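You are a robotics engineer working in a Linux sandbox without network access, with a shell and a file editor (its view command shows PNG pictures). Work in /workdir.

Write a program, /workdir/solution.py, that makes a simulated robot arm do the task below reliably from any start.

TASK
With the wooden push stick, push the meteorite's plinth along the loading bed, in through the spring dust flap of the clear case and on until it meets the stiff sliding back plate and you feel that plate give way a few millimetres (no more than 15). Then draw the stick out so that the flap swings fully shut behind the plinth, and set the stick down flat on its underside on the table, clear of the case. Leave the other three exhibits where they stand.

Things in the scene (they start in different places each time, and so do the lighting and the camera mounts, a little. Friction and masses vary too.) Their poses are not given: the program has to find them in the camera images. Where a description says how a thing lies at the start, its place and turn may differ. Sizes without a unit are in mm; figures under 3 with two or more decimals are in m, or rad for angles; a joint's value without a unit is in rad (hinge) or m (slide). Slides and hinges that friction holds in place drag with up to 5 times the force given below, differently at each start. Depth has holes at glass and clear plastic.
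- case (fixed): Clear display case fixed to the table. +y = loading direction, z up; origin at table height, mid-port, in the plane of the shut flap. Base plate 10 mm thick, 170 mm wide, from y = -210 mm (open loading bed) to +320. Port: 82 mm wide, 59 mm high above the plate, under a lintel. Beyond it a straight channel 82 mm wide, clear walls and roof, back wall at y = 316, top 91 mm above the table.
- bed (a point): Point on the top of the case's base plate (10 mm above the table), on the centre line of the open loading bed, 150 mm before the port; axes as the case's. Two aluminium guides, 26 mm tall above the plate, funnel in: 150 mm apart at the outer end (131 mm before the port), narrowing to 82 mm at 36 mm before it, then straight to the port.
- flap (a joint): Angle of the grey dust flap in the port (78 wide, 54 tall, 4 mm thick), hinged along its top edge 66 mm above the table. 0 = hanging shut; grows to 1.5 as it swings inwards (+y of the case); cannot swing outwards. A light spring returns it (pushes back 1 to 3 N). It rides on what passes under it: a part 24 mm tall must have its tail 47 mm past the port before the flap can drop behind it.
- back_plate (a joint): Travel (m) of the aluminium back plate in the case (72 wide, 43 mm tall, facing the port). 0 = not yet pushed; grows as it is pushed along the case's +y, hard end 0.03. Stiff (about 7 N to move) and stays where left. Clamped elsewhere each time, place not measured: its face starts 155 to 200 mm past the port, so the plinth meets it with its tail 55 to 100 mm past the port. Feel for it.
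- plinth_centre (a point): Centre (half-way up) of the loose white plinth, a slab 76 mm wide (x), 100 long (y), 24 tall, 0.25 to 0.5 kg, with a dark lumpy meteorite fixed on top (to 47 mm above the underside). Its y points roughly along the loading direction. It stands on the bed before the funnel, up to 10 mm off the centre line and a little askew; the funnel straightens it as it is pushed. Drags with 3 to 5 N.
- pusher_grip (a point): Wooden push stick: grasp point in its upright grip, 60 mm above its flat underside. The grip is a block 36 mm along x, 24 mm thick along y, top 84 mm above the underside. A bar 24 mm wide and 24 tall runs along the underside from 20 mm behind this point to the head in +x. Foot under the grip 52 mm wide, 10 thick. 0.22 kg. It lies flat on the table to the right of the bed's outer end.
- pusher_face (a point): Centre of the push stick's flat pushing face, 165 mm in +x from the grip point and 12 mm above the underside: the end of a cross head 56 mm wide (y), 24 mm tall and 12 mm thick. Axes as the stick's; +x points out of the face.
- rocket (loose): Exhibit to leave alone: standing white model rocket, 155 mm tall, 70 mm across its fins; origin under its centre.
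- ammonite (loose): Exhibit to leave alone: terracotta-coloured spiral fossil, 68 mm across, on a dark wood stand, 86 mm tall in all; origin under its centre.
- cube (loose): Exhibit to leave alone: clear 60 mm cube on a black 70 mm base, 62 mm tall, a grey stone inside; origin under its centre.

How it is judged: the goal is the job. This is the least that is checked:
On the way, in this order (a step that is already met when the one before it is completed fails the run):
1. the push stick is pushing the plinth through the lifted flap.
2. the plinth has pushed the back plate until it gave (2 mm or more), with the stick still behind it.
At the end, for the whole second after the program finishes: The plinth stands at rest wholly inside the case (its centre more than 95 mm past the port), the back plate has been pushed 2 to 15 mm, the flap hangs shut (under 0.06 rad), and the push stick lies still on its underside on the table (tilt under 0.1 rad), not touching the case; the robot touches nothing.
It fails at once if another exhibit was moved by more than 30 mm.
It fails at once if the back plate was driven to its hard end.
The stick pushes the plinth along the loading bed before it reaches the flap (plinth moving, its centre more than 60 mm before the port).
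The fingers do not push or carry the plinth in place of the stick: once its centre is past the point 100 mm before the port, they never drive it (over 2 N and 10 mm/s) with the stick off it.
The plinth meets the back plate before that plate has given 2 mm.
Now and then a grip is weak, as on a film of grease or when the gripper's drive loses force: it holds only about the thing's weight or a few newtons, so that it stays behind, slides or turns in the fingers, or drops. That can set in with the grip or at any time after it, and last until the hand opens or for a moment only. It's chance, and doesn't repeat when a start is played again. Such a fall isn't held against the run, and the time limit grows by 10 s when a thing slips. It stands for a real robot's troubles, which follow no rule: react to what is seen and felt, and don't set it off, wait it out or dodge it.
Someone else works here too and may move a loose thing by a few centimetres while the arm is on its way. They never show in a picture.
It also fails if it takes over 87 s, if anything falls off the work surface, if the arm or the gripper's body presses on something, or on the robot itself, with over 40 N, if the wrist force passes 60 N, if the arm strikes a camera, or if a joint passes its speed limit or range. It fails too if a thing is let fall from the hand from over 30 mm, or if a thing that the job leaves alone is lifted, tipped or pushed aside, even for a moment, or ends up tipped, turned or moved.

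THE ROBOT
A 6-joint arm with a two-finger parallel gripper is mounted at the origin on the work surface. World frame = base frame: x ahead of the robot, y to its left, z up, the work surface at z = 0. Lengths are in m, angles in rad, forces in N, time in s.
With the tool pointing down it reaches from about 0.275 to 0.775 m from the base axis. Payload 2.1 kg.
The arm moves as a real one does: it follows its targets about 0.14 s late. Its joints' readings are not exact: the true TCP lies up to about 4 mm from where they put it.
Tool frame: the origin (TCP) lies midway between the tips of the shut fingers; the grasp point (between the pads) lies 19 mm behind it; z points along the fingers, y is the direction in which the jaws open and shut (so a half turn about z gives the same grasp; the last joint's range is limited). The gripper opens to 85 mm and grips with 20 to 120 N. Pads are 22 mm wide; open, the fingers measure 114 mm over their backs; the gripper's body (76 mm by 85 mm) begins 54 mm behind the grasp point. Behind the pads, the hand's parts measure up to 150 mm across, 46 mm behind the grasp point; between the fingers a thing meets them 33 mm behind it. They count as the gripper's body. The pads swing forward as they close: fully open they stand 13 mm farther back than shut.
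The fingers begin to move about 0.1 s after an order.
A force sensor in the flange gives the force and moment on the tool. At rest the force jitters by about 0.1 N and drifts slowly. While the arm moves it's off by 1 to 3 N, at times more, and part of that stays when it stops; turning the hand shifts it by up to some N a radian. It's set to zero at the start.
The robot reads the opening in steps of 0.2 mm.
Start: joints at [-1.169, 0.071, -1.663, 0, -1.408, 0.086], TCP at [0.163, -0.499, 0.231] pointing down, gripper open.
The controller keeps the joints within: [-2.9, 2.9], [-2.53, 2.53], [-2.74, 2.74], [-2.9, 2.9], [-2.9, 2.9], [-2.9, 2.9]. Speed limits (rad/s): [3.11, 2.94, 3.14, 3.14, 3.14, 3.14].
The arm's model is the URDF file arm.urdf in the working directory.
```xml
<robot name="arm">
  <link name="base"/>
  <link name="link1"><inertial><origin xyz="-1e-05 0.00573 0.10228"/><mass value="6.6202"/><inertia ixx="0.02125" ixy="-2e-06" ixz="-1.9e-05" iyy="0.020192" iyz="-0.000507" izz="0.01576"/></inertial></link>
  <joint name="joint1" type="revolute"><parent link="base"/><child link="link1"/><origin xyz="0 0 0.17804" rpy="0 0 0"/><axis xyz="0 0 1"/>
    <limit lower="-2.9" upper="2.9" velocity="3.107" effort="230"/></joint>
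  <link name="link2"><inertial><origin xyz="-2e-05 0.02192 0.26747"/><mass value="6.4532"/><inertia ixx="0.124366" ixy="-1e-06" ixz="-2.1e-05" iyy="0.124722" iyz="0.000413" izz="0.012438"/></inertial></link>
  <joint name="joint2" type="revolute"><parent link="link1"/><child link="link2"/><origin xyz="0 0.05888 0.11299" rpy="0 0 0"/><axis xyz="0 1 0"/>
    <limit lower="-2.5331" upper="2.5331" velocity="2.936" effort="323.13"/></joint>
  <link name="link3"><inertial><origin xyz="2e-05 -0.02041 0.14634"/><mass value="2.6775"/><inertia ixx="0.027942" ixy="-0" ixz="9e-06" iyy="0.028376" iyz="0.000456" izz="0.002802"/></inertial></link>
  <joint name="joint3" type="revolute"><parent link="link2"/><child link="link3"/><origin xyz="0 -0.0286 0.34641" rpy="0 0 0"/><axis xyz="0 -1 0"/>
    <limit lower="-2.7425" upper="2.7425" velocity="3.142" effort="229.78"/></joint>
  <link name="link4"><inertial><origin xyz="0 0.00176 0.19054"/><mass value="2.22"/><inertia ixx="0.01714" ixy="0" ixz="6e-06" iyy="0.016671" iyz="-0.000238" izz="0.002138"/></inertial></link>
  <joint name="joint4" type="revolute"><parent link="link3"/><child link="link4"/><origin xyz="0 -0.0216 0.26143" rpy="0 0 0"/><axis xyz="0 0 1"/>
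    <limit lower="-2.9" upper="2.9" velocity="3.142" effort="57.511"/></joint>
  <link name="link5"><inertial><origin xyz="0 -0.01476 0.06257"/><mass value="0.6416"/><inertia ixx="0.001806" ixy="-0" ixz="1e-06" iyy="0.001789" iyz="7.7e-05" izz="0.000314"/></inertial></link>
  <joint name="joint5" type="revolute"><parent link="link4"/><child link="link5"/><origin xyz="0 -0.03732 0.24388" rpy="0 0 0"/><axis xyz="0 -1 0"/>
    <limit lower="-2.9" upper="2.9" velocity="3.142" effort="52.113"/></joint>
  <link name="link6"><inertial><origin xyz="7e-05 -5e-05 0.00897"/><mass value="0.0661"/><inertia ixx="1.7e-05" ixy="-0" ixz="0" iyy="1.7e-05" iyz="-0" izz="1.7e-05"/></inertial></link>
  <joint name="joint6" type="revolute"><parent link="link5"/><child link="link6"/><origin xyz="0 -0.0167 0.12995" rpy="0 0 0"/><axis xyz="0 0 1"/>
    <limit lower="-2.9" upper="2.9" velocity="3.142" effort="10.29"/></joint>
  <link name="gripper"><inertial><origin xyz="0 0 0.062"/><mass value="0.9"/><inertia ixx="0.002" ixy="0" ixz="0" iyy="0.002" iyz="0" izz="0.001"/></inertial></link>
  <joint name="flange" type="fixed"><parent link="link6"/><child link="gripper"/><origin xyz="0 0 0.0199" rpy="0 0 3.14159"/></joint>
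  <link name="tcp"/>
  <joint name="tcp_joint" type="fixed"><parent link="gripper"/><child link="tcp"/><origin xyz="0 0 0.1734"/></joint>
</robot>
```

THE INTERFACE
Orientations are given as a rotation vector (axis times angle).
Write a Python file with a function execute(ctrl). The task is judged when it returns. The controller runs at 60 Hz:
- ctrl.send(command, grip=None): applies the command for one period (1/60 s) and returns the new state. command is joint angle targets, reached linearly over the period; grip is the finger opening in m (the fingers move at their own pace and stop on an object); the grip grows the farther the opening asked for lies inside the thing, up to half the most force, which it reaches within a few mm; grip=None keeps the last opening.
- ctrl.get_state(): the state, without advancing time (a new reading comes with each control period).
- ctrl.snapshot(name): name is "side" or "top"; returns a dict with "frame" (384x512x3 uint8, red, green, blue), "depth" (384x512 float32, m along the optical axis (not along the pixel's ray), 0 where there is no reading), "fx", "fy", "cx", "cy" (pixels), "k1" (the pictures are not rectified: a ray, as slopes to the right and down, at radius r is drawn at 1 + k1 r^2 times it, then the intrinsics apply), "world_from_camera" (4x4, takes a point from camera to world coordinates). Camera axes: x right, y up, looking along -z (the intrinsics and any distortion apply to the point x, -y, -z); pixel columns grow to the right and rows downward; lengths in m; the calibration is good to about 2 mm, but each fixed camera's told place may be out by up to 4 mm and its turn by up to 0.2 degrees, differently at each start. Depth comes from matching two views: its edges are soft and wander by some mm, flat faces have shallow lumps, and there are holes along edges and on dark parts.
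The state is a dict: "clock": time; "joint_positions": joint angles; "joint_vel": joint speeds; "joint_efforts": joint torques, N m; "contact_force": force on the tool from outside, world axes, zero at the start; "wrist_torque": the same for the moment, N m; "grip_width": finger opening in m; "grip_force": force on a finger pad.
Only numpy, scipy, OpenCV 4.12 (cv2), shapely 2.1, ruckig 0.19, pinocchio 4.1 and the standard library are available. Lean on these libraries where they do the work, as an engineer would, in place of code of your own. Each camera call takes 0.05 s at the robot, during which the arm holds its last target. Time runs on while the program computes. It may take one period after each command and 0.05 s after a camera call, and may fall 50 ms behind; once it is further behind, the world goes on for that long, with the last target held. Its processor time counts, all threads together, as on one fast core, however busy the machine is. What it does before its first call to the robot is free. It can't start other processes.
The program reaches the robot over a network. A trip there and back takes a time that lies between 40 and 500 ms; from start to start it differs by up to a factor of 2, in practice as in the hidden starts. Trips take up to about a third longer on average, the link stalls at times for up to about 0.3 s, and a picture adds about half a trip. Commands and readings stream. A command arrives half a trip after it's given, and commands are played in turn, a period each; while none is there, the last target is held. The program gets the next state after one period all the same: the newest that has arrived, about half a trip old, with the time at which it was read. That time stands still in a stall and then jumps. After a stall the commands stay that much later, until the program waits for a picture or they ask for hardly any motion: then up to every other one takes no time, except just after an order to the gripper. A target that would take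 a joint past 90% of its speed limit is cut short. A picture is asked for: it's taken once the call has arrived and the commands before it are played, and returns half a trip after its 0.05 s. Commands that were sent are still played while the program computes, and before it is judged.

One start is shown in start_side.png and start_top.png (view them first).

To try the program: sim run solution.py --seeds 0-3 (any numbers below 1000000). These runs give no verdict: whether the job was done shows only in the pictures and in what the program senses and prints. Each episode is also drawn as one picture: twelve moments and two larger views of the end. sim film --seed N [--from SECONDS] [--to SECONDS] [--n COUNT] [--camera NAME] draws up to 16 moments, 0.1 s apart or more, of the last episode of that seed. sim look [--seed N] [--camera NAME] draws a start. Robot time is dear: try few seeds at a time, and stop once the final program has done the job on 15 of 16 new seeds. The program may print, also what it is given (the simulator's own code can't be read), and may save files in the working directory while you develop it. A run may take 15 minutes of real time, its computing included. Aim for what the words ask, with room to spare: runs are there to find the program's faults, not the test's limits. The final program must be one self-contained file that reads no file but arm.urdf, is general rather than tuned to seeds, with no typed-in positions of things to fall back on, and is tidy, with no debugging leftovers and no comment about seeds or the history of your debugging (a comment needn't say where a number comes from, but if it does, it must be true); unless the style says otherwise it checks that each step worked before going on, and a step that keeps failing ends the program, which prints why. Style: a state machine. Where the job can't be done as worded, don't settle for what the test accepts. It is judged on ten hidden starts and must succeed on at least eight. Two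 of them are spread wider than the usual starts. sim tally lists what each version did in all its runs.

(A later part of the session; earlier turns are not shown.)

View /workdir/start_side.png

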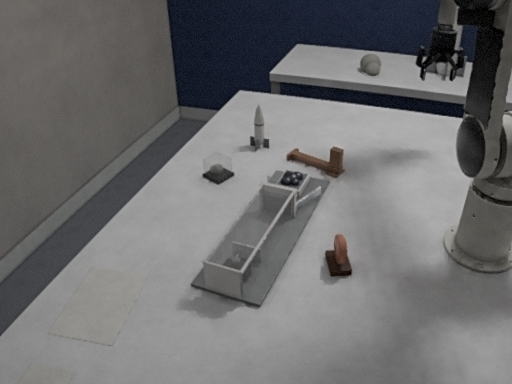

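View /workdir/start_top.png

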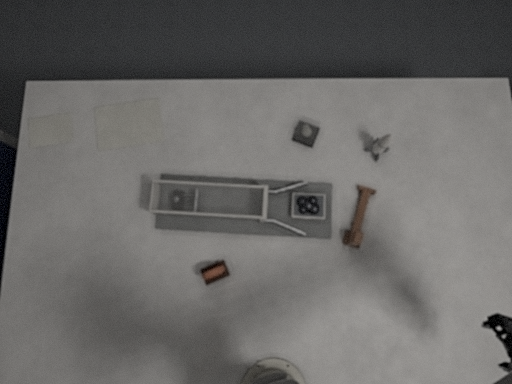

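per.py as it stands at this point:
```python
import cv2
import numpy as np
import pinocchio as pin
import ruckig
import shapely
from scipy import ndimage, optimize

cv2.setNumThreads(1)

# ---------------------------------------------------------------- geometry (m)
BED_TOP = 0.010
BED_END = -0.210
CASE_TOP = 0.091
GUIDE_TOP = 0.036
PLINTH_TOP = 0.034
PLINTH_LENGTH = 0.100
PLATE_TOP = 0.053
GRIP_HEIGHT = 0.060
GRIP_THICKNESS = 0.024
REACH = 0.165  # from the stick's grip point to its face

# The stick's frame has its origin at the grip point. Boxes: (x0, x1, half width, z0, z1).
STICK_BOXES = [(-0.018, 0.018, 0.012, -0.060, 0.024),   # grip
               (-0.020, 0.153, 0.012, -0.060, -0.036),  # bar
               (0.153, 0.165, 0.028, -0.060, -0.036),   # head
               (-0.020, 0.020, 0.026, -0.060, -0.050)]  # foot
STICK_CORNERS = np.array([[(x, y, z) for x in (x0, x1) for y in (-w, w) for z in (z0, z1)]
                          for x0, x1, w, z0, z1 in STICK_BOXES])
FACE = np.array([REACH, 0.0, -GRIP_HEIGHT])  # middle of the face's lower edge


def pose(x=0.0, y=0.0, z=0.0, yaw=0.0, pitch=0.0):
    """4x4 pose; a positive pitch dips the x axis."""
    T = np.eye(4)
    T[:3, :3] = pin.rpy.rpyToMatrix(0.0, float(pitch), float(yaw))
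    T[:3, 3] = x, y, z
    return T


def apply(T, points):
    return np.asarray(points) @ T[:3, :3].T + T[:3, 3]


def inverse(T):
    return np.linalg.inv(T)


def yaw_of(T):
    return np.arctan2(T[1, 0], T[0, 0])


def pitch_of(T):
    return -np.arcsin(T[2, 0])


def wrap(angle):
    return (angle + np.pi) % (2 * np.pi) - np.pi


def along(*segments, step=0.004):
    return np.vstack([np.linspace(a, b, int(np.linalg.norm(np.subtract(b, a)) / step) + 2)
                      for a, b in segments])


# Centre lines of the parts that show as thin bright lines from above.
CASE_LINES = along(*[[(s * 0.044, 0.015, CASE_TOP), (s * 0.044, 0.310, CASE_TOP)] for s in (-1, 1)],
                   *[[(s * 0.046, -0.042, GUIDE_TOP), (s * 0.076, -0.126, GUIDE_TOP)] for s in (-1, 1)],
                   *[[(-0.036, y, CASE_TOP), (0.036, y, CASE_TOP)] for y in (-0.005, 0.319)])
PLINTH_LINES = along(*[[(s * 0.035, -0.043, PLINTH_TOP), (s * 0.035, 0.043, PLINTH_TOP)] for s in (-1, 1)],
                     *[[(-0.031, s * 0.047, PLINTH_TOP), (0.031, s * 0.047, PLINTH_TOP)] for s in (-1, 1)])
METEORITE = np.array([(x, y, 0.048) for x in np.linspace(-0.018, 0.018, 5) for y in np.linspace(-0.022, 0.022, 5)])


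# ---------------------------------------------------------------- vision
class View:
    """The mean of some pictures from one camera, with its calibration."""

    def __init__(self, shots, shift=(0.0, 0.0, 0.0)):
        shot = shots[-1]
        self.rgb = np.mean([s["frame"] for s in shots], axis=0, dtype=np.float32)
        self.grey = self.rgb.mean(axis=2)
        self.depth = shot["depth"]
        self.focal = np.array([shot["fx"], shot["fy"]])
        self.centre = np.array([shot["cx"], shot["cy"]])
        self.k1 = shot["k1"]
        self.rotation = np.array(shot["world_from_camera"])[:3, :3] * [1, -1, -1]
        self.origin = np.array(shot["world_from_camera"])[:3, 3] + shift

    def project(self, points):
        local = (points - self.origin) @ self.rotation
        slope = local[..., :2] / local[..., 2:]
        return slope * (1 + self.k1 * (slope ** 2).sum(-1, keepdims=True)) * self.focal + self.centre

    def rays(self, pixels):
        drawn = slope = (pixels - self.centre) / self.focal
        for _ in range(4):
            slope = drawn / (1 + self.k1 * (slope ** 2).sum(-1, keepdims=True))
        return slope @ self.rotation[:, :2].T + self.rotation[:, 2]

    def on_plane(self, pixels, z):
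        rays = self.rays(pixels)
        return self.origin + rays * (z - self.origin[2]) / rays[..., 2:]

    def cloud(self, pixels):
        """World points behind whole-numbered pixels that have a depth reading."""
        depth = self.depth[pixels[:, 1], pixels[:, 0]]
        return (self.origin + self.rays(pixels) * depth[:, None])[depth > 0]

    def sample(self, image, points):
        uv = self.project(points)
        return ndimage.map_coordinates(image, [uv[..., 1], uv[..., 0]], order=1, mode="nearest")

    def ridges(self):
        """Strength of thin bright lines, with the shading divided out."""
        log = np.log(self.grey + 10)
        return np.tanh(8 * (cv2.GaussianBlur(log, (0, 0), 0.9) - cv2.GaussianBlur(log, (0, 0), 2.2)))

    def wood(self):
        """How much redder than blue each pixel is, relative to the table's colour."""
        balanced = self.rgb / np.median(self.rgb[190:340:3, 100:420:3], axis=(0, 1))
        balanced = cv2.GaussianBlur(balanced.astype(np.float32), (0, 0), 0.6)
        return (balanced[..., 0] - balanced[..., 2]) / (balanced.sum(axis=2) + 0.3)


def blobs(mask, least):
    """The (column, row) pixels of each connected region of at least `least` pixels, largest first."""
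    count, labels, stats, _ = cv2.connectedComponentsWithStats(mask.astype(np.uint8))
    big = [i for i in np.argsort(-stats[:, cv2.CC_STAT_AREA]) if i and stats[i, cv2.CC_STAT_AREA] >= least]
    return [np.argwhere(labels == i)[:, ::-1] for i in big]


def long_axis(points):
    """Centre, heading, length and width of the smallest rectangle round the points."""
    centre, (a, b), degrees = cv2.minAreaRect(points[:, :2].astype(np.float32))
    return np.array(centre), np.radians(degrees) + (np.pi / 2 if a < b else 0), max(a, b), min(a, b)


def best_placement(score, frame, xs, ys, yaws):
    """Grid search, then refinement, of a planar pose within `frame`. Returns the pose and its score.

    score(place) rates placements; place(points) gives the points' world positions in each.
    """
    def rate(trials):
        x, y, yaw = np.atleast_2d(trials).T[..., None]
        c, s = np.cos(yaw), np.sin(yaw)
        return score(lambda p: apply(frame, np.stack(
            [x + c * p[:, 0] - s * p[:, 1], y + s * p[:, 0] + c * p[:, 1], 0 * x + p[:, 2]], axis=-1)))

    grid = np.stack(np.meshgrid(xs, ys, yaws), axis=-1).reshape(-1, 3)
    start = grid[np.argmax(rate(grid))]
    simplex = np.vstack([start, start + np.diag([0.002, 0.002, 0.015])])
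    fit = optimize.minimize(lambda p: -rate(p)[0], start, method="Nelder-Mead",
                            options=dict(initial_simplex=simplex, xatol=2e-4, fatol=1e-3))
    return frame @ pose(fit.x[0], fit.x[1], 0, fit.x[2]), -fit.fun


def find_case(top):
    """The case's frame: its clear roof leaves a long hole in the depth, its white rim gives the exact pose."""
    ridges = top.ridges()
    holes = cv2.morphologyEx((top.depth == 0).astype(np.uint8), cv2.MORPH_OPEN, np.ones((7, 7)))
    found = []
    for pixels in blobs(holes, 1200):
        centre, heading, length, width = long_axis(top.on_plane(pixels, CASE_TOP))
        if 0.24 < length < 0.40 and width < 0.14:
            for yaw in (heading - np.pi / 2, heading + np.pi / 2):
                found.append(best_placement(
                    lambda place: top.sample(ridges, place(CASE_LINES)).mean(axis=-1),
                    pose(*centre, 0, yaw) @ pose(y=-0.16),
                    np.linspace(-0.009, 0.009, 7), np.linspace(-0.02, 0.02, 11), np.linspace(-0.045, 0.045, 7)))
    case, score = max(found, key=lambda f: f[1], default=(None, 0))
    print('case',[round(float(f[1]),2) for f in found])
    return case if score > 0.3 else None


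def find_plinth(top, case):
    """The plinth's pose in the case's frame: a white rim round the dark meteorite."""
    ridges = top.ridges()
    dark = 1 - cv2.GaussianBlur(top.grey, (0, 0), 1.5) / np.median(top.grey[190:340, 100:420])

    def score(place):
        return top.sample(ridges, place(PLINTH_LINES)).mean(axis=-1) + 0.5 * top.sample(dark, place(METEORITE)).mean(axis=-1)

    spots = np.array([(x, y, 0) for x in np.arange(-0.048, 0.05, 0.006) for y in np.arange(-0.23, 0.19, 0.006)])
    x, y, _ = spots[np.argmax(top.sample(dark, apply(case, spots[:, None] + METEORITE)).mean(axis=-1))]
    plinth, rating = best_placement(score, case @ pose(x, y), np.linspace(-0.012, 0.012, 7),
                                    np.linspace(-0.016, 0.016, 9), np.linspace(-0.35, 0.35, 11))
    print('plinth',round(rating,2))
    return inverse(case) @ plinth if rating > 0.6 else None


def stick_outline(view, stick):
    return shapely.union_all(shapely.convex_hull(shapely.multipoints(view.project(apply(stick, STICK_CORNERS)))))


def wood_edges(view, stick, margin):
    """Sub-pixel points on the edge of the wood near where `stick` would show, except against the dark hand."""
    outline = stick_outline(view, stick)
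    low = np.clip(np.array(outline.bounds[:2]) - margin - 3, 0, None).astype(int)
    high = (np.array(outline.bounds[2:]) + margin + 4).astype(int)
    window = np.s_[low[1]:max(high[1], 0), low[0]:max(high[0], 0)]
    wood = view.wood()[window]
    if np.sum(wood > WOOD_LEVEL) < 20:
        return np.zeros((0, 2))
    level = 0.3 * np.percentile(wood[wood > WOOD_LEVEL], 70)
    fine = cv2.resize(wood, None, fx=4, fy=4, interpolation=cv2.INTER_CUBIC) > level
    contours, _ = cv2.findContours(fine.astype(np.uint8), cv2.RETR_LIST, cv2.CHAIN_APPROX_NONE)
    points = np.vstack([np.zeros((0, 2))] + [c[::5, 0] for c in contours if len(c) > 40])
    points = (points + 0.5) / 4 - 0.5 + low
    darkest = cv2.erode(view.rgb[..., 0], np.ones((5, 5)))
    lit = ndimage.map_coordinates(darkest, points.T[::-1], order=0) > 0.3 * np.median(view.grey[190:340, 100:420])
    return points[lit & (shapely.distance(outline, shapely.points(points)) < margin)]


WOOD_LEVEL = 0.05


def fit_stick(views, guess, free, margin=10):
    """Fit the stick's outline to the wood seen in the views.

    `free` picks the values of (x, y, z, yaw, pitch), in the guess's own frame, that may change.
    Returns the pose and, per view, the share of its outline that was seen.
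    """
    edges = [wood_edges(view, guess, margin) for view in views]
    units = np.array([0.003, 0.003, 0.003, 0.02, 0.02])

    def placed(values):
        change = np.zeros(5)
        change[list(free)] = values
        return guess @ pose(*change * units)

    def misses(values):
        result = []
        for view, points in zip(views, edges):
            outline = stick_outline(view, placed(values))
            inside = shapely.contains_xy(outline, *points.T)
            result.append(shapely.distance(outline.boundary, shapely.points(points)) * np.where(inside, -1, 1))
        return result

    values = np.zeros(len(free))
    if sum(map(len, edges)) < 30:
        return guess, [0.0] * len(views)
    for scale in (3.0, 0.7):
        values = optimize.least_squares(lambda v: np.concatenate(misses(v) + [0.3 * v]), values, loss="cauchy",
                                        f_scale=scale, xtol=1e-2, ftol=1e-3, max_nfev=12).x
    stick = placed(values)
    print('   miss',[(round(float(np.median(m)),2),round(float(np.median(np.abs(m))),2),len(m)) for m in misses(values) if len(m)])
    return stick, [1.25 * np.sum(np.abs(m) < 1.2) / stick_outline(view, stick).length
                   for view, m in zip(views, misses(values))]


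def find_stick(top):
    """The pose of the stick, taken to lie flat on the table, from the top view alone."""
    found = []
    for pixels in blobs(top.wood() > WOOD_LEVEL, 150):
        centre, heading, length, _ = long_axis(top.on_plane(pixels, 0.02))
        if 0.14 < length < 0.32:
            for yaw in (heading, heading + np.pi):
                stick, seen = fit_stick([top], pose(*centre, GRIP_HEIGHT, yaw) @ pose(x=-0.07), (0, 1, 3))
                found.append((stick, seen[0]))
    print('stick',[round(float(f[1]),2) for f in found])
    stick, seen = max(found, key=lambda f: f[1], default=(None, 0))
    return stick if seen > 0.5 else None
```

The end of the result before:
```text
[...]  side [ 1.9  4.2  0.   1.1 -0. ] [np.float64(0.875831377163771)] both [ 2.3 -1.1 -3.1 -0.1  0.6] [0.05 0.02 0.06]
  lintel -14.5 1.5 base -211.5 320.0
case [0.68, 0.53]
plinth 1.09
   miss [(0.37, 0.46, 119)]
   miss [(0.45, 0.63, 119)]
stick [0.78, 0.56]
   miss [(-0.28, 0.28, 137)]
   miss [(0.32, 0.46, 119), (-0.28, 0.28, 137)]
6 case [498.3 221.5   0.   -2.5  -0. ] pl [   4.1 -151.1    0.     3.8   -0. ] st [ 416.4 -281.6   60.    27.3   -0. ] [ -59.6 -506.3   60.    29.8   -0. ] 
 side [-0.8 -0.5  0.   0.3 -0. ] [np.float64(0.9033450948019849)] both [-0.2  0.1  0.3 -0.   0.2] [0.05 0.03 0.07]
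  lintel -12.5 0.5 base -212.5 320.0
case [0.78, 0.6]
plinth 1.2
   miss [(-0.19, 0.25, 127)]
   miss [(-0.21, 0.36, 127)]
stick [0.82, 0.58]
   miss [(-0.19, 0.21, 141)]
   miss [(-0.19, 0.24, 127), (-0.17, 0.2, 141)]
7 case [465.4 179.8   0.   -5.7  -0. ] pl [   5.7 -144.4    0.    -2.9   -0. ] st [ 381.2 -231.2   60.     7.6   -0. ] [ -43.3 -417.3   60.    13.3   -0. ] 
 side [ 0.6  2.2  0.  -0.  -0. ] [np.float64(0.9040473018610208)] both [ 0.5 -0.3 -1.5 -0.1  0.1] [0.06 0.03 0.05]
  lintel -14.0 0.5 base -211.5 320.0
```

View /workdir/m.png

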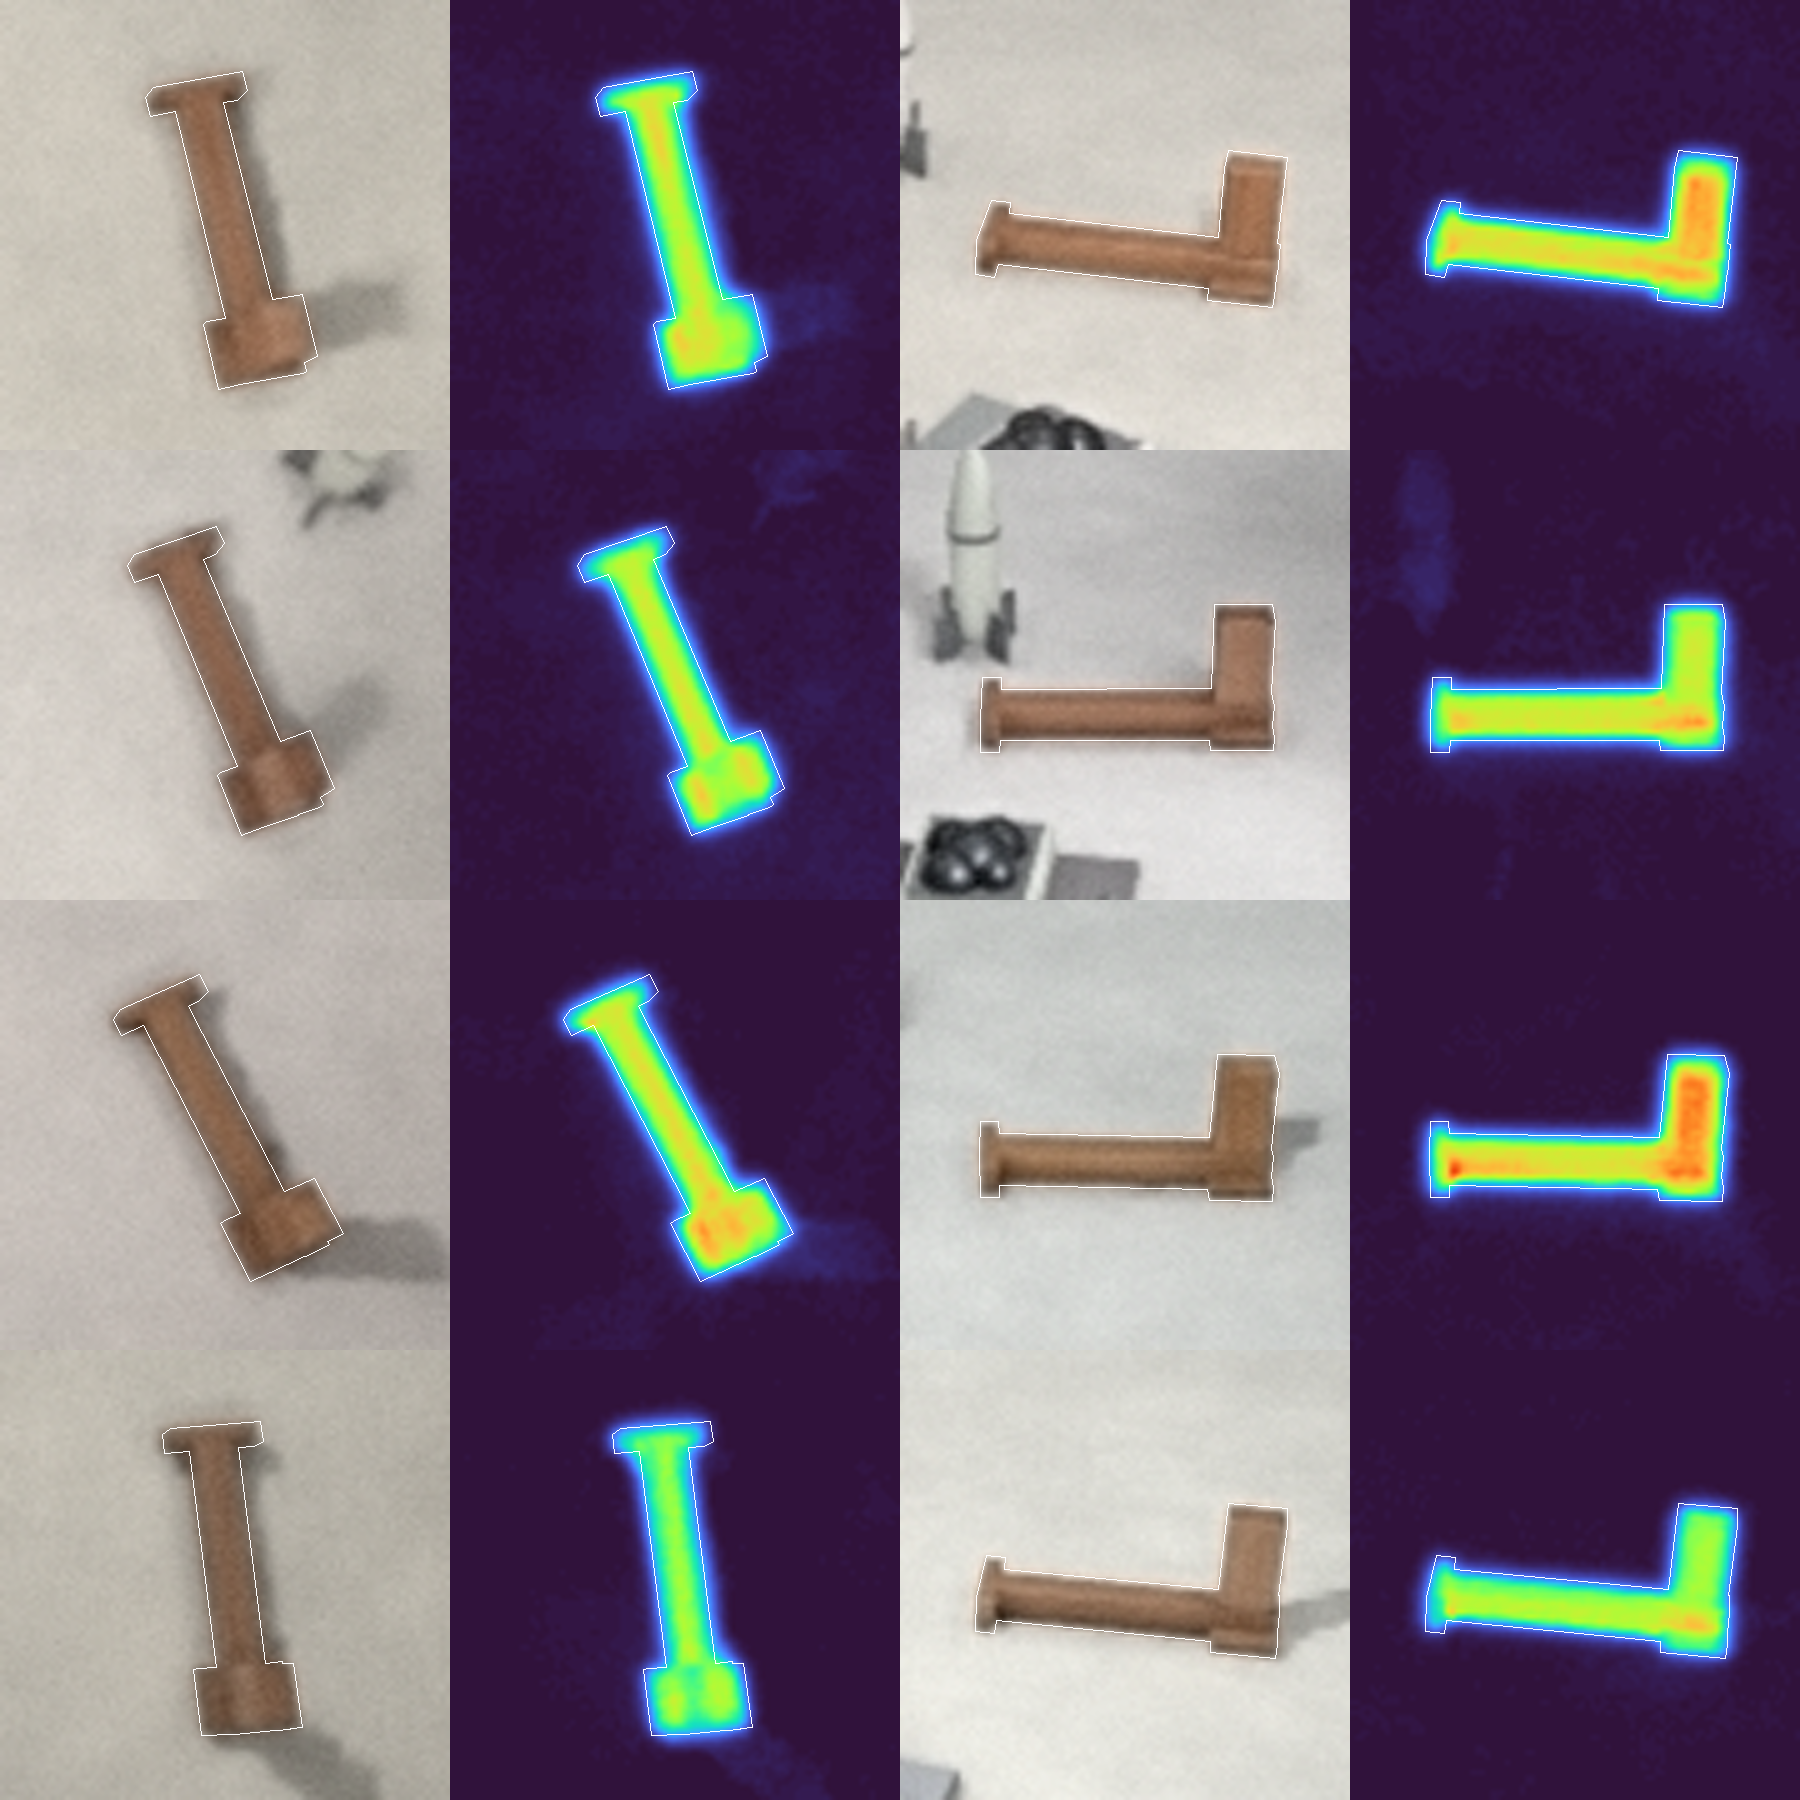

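```bash
cd /workdir; python3 - <<'E'
s=open('per.py').read()
s=s.replace("(-0.005, 0.319)","(-0.006, 0.319)")
s=s.replace("""            result.append(shapely.distance(outline.boundary, shapely.points(points)) * np.where(inside, -1, 1))
""","""            miss = shapely.distance(outline.boundary, shapely.points(points)) * np.where(inside, -1, 1)
            result.append(miss - np.clip(np.median(miss), -0.5, 0.5) if len(miss) else miss)
""")
s='\n'.join(l for l in s.split('\n') if not l.strip().startswith('print('))
open('per.py','w').write(s)
E
cat > exp_body.py <<'E'

PERIOD=1/60
class Arm:
    def __init__(self, ctrl):
        self.model = pin.buildModelFromUrdf("arm.urdf")
        self.data = self.model.createData()
        self.tcp = self.model.getFrameId("tcp")
        self.ctrl = ctrl
        self.state = ctrl.get_state()
        self.q = np.array(self.state["joint_positions"])
        self.tool = np.array([[-1, 0, 0, 0], [0, 1, 0, 0], [0, 0, -1, -0.019], [0, 0, 0, 1.0]])
        if abs(yaw_of(self.fk(self.q)))>np.pi/2: self.tool=pose(yaw=np.pi)@self.tool
        self.target=self.fk(self.q)
    def fk(self,q):
        pin.framesForwardKinematics(self.model,self.data,q)
        return self.data.oMf[self.tcp].homogeneous@inverse(self.tool)
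    def ik(self,hand,q):
        goal=pin.SE3(hand@self.tool)
        for _ in range(30):
            pin.framesForwardKinematics(self.model,self.data,q)
            e=pin.log6(self.data.oMf[self.tcp].actInv(goal)).vector
            if np.abs(e).max()<1e-6: break
            J=pin.computeFrameJacobian(self.model,self.data,q,self.tcp)
            q=q+np.linalg.solve(J.T@J+1e-6*np.eye(6),J.T@e)
        return q
    def step(self,hand,grip=None):
        self.q=self.ik(hand,self.q); self.target=hand
        self.state=self.ctrl.send(self.q,grip)
    def hold(self,t,grip=None):
        for i in range(int(t*60)): self.step(self.target,grip if i==0 else None)
    def move(self,goal,v,guard=None):
        a=self.target; w=pin.log3(a[:3,:3].T@goal[:3,:3]); d=goal[:3,3]-a[:3,3]
        L=max(np.linalg.norm(d),0.2*np.linalg.norm(w),1e-5)
        inp=ruckig.InputParameter(1); inp.target_position=[L]; inp.max_velocity=[v]; inp.max_acceleration=[.5]; inp.max_jerk=[3]
        tr=ruckig.Trajectory(1); ruckig.Ruckig(1).calculate(inp,tr)
        for t in np.arange(PERIOD,tr.duration+PERIOD,PERIOD):
            s=tr.at_time(min(t,tr.duration))[0][0]/L
            T=np.eye(4); T[:3,:3]=a[:3,:3]@pin.exp3(w*s); T[:3,3]=a[:3,3]+d*s
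            self.step(T)
            if guard and guard(): return
def execute(ctrl):
    arm=Arm(ctrl)
    def look(tag):
        print(tag,round(arm.state['clock'],2),np.round(arm.q,2)); return View([ctrl.snapshot('top')]),View([ctrl.snapshot('side')])
    top,side=look('start'); case=find_case(top); pl=find_plinth(top,case); st=find_stick(top)
    arm.move(pose(z=.07)@st,.3); arm.hold(.3); look('hover')
    arm.move(st,.08); arm.hold(.4); look('down'); arm.hold(1.2,0.0); look('gripped')
    arm.move(pose(z=.02)@st,.06); arm.hold(.6); look('lifted')
    at=lambda y,z,x=0:case@pose(x,y-REACH,z+.06,np.pi/2)
    arm.move(at(-.235,.02),.15); arm.hold(.6); look('staged')
    arm.move(at(-.19,.016),.03); arm.move(at(-.1,.014),.03); arm.hold(.3); look('mid');arm.move(at(.04,.014),.03); arm.hold(.3); look('pre')
    F=lambda:-arm.state['contact_force']@case[:3,1]
    arm.move(at(.044,.014),.006); b=F()
    arm.move(at(.11,.014),.006,lambda:F()>b+4.5)
    arm.move(arm.target@pose(.007),.006,lambda:F()>45); arm.hold(.5); look('pushed')
    arm.move(arm.target@pose(-.01),.03); arm.hold(.4); look('eased')
    arm.move(at(-.24,.016),.08); arm.hold(.5); look('out')
    arm.move(at(-.24,-.001),.015); arm.hold(.5); arm.hold(1,.085); arm.move(at(-.24,.09),.1); arm.hold(.4); look('end')
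E
cat > rec.py <<'E'

_execute=execute
def execute(ctrl):
    import pickle
    class R:
        log=[];shots=[];grip=None
        def get_state(s): return ctrl.get_state()
        def send(s,c,grip=None):
            st=ctrl.send(c,grip); s.log.append((np.array(c),grip,st)); return st
        def snapshot(s,n):
            x=ctrl.snapshot(n); s.shots.append((n,len(s.log),x)); return x
    r=R()
    try: _execute(r)
    finally:
        key=int(r.shots[0][2]['world_from_camera'][0,3]*1e6); print('rec',key)
        pickle.dump((r.log,r.shots),open(f'data/r_{key}.pkl','wb'))
E
cat per.py exp_body.py rec.py > exp.py; sim run exp.py --seeds 0-1
```

```text
seed 0: ran (49.98 s)
  peaks (forces smoothed over 0.04 s; joint_speed as a share of its limit): {'wrist_N': 18.27, 'joint_speed': 0.23}
  printed:
    start 0.0 [-1.17  0.07 -1.66  0.   -1.41  0.09]
    hover 2.88 [-0.46  0.23 -1.73 -0.   -1.18 -0.61]
    down 5.01 [-0.46  0.32 -1.78  0.   -1.04 -0.61]
    gripped 6.77 [-0.46  0.32 -1.78  0.   -1.04 -0.61]
    lifted 8.51 [-0.46  0.29 -1.77 -0.   -1.08 -0.61]
    staged 11.78 [-0.42  0.24 -1.83 -0.   -1.07 -1.81]
    mid 17.56 [-0.15  0.18 -1.91  0.   -1.05 -1.55]
    pre 23.24 [ 0.12  0.21 -1.88  0.   -1.05 -1.27]
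    pushed 35.95 [ 0.25  0.26 -1.83  0.   -1.06 -1.15]
    eased 37.42 [ 0.23  0.25 -1.84 -0.   -1.06 -1.17]
    out 43.04 [-0.42  0.25 -1.83 -0.   -1.06 -1.82]
    end 48.05 [-0.42  0.16 -1.77 -0.   -1.21 -1.82]
    rec 320483
seed 1: stopped at 13.83 s: the force at the wrist passed 60 N (13.83 s, 0.05 s of it while the program computed)
  peaks (forces smoothed over 0.04 s; joint_speed as a share of its limit): {'wrist_N': 60.1, 'joint_speed': 0.22}
  printed:
    start 0.0 [-1.17  0.07 -1.66  0.   -1.41  0.09]
    hover 2.92 [-0.43  0.31 -1.64 -0.   -1.19 -0.73]
    down 4.94 [-0.43  0.4  -1.68  0.   -1.06 -0.73]
    gripped 6.56 [-0.43  0.4  -1.68  0.   -1.06 -0.73]
    lifted 8.24 [-0.43  0.37 -1.67 -0.   -1.1  -0.73]
    staged 11.68 [-0.34  0.67 -1.26 -0.   -1.21 -2.07]
    rec 304561
seed 0 drawn, picture: /workdir/pics/film_10_0.png
seed 1 drawn, picture: /workdir/pics/film_10_1.png
2 run
```

View /workdir/pics/film_10_0.png

View /workdir/pics/film_10_1.png

```bash
cd /workdir; cat > plot.py <<'E'
import sys,pickle
from per import *
import pinocchio as pin
M=pin.buildModelFromUrdf('arm.urdf');Dd=M.createData();fid=M.getFrameId('tcp')
def fk(q):
    pin.framesForwardKinematics(M,Dd,np.array(q)); return Dd.oMf[fid].homogeneous.copy()
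def load(k):
    log,shots=pickle.load(open(f'data/r_{k}.pkl','rb')); case=find_case(View([shots[0][2]]))
    t=np.array([s['clock'] for _,_,s in log]); C=np.array([(inverse(case)@fk(c))[:3,3] for c,_,_ in log]); P=np.array([(inverse(case)@fk(s['joint_positions']))[:3,3] for _,_,s in log])
    F=np.array([s['contact_force'] for _,_,s in log])@case[:3,:3]; Tq=np.array([s['wrist_torque'] for _,_,s in log])@case[:3,:3]
    jaw=np.array([fk(s['joint_positions'])[:3,1]@s['wrist_torque'] for _,_,s in log])
    g=np.array([(s['grip_width']*1000,s['grip_force']) for _,_,s in log])
    return log,shots,case,t,C,P,F,Tq,jaw,g
def panel(t,Y,name,h=260,w=1700,lim=None):
    Y=np.array(Y).reshape(len(t),-1); im=np.full((h,w,3),255,np.uint8); lo,hi=lim or (Y.min(),Y.max()+1e-9)
    X=lambda x:(60+(x-t.min())/(t.max()-t.min())*(w-70)); Z=lambda y:h-20-(y-lo)/(hi-lo)*(h-35)
    for v in np.linspace(lo,hi,6): cv2.line(im,(60,int(Z(v))),(w,int(Z(v))),(220,)*3); cv2.putText(im,f'{v:.2f}',(0,int(Z(v))+4),0,.4,(0,0,0))
    for v in np.linspace(t.min(),t.max(),21): cv2.line(im,(int(X(v)),0),(int(X(v)),h),(220,)*3); cv2.putText(im,f'{v:.1f}',(int(X(v))-10,h-4),0,.4,(0,0,0))
    for y,c in zip(Y.T,[(0,0,255),(0,150,0),(255,0,0)]): cv2.polylines(im,[np.c_[X(t),Z(y)].astype(np.int32)],False,c)
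    cv2.putText(im,name,(70,14),0,.5,(0,0,0)); return im
if __name__=='__main__':
    log,shots,case,t,C,P,F,Tq,jaw,g=load(sys.argv[1])
    m=(t>float(sys.argv[2]))&(t<float(sys.argv[3]))
    cv2.imwrite('p.png',np.vstack([panel(t[m],np.c_[C[m,1]+.165,P[m,1]+.165,P[m,2]]*1000,'face cmd, meas, tcp z'),panel(t[m],F[m],'F case xyz',360),panel(t[m],jaw[m],'jaw moment'),panel(t[m],(C-P)[m]*1000,'cmd-meas',lim=(-6,6)),panel(t[m],g[m],'grip')]))
E
python3 plot.py 320483 0 60; cp p.png p0.png; python3 plot.py 304561 0 60
```

View /workdir/p0.png

View /workdir/p.png

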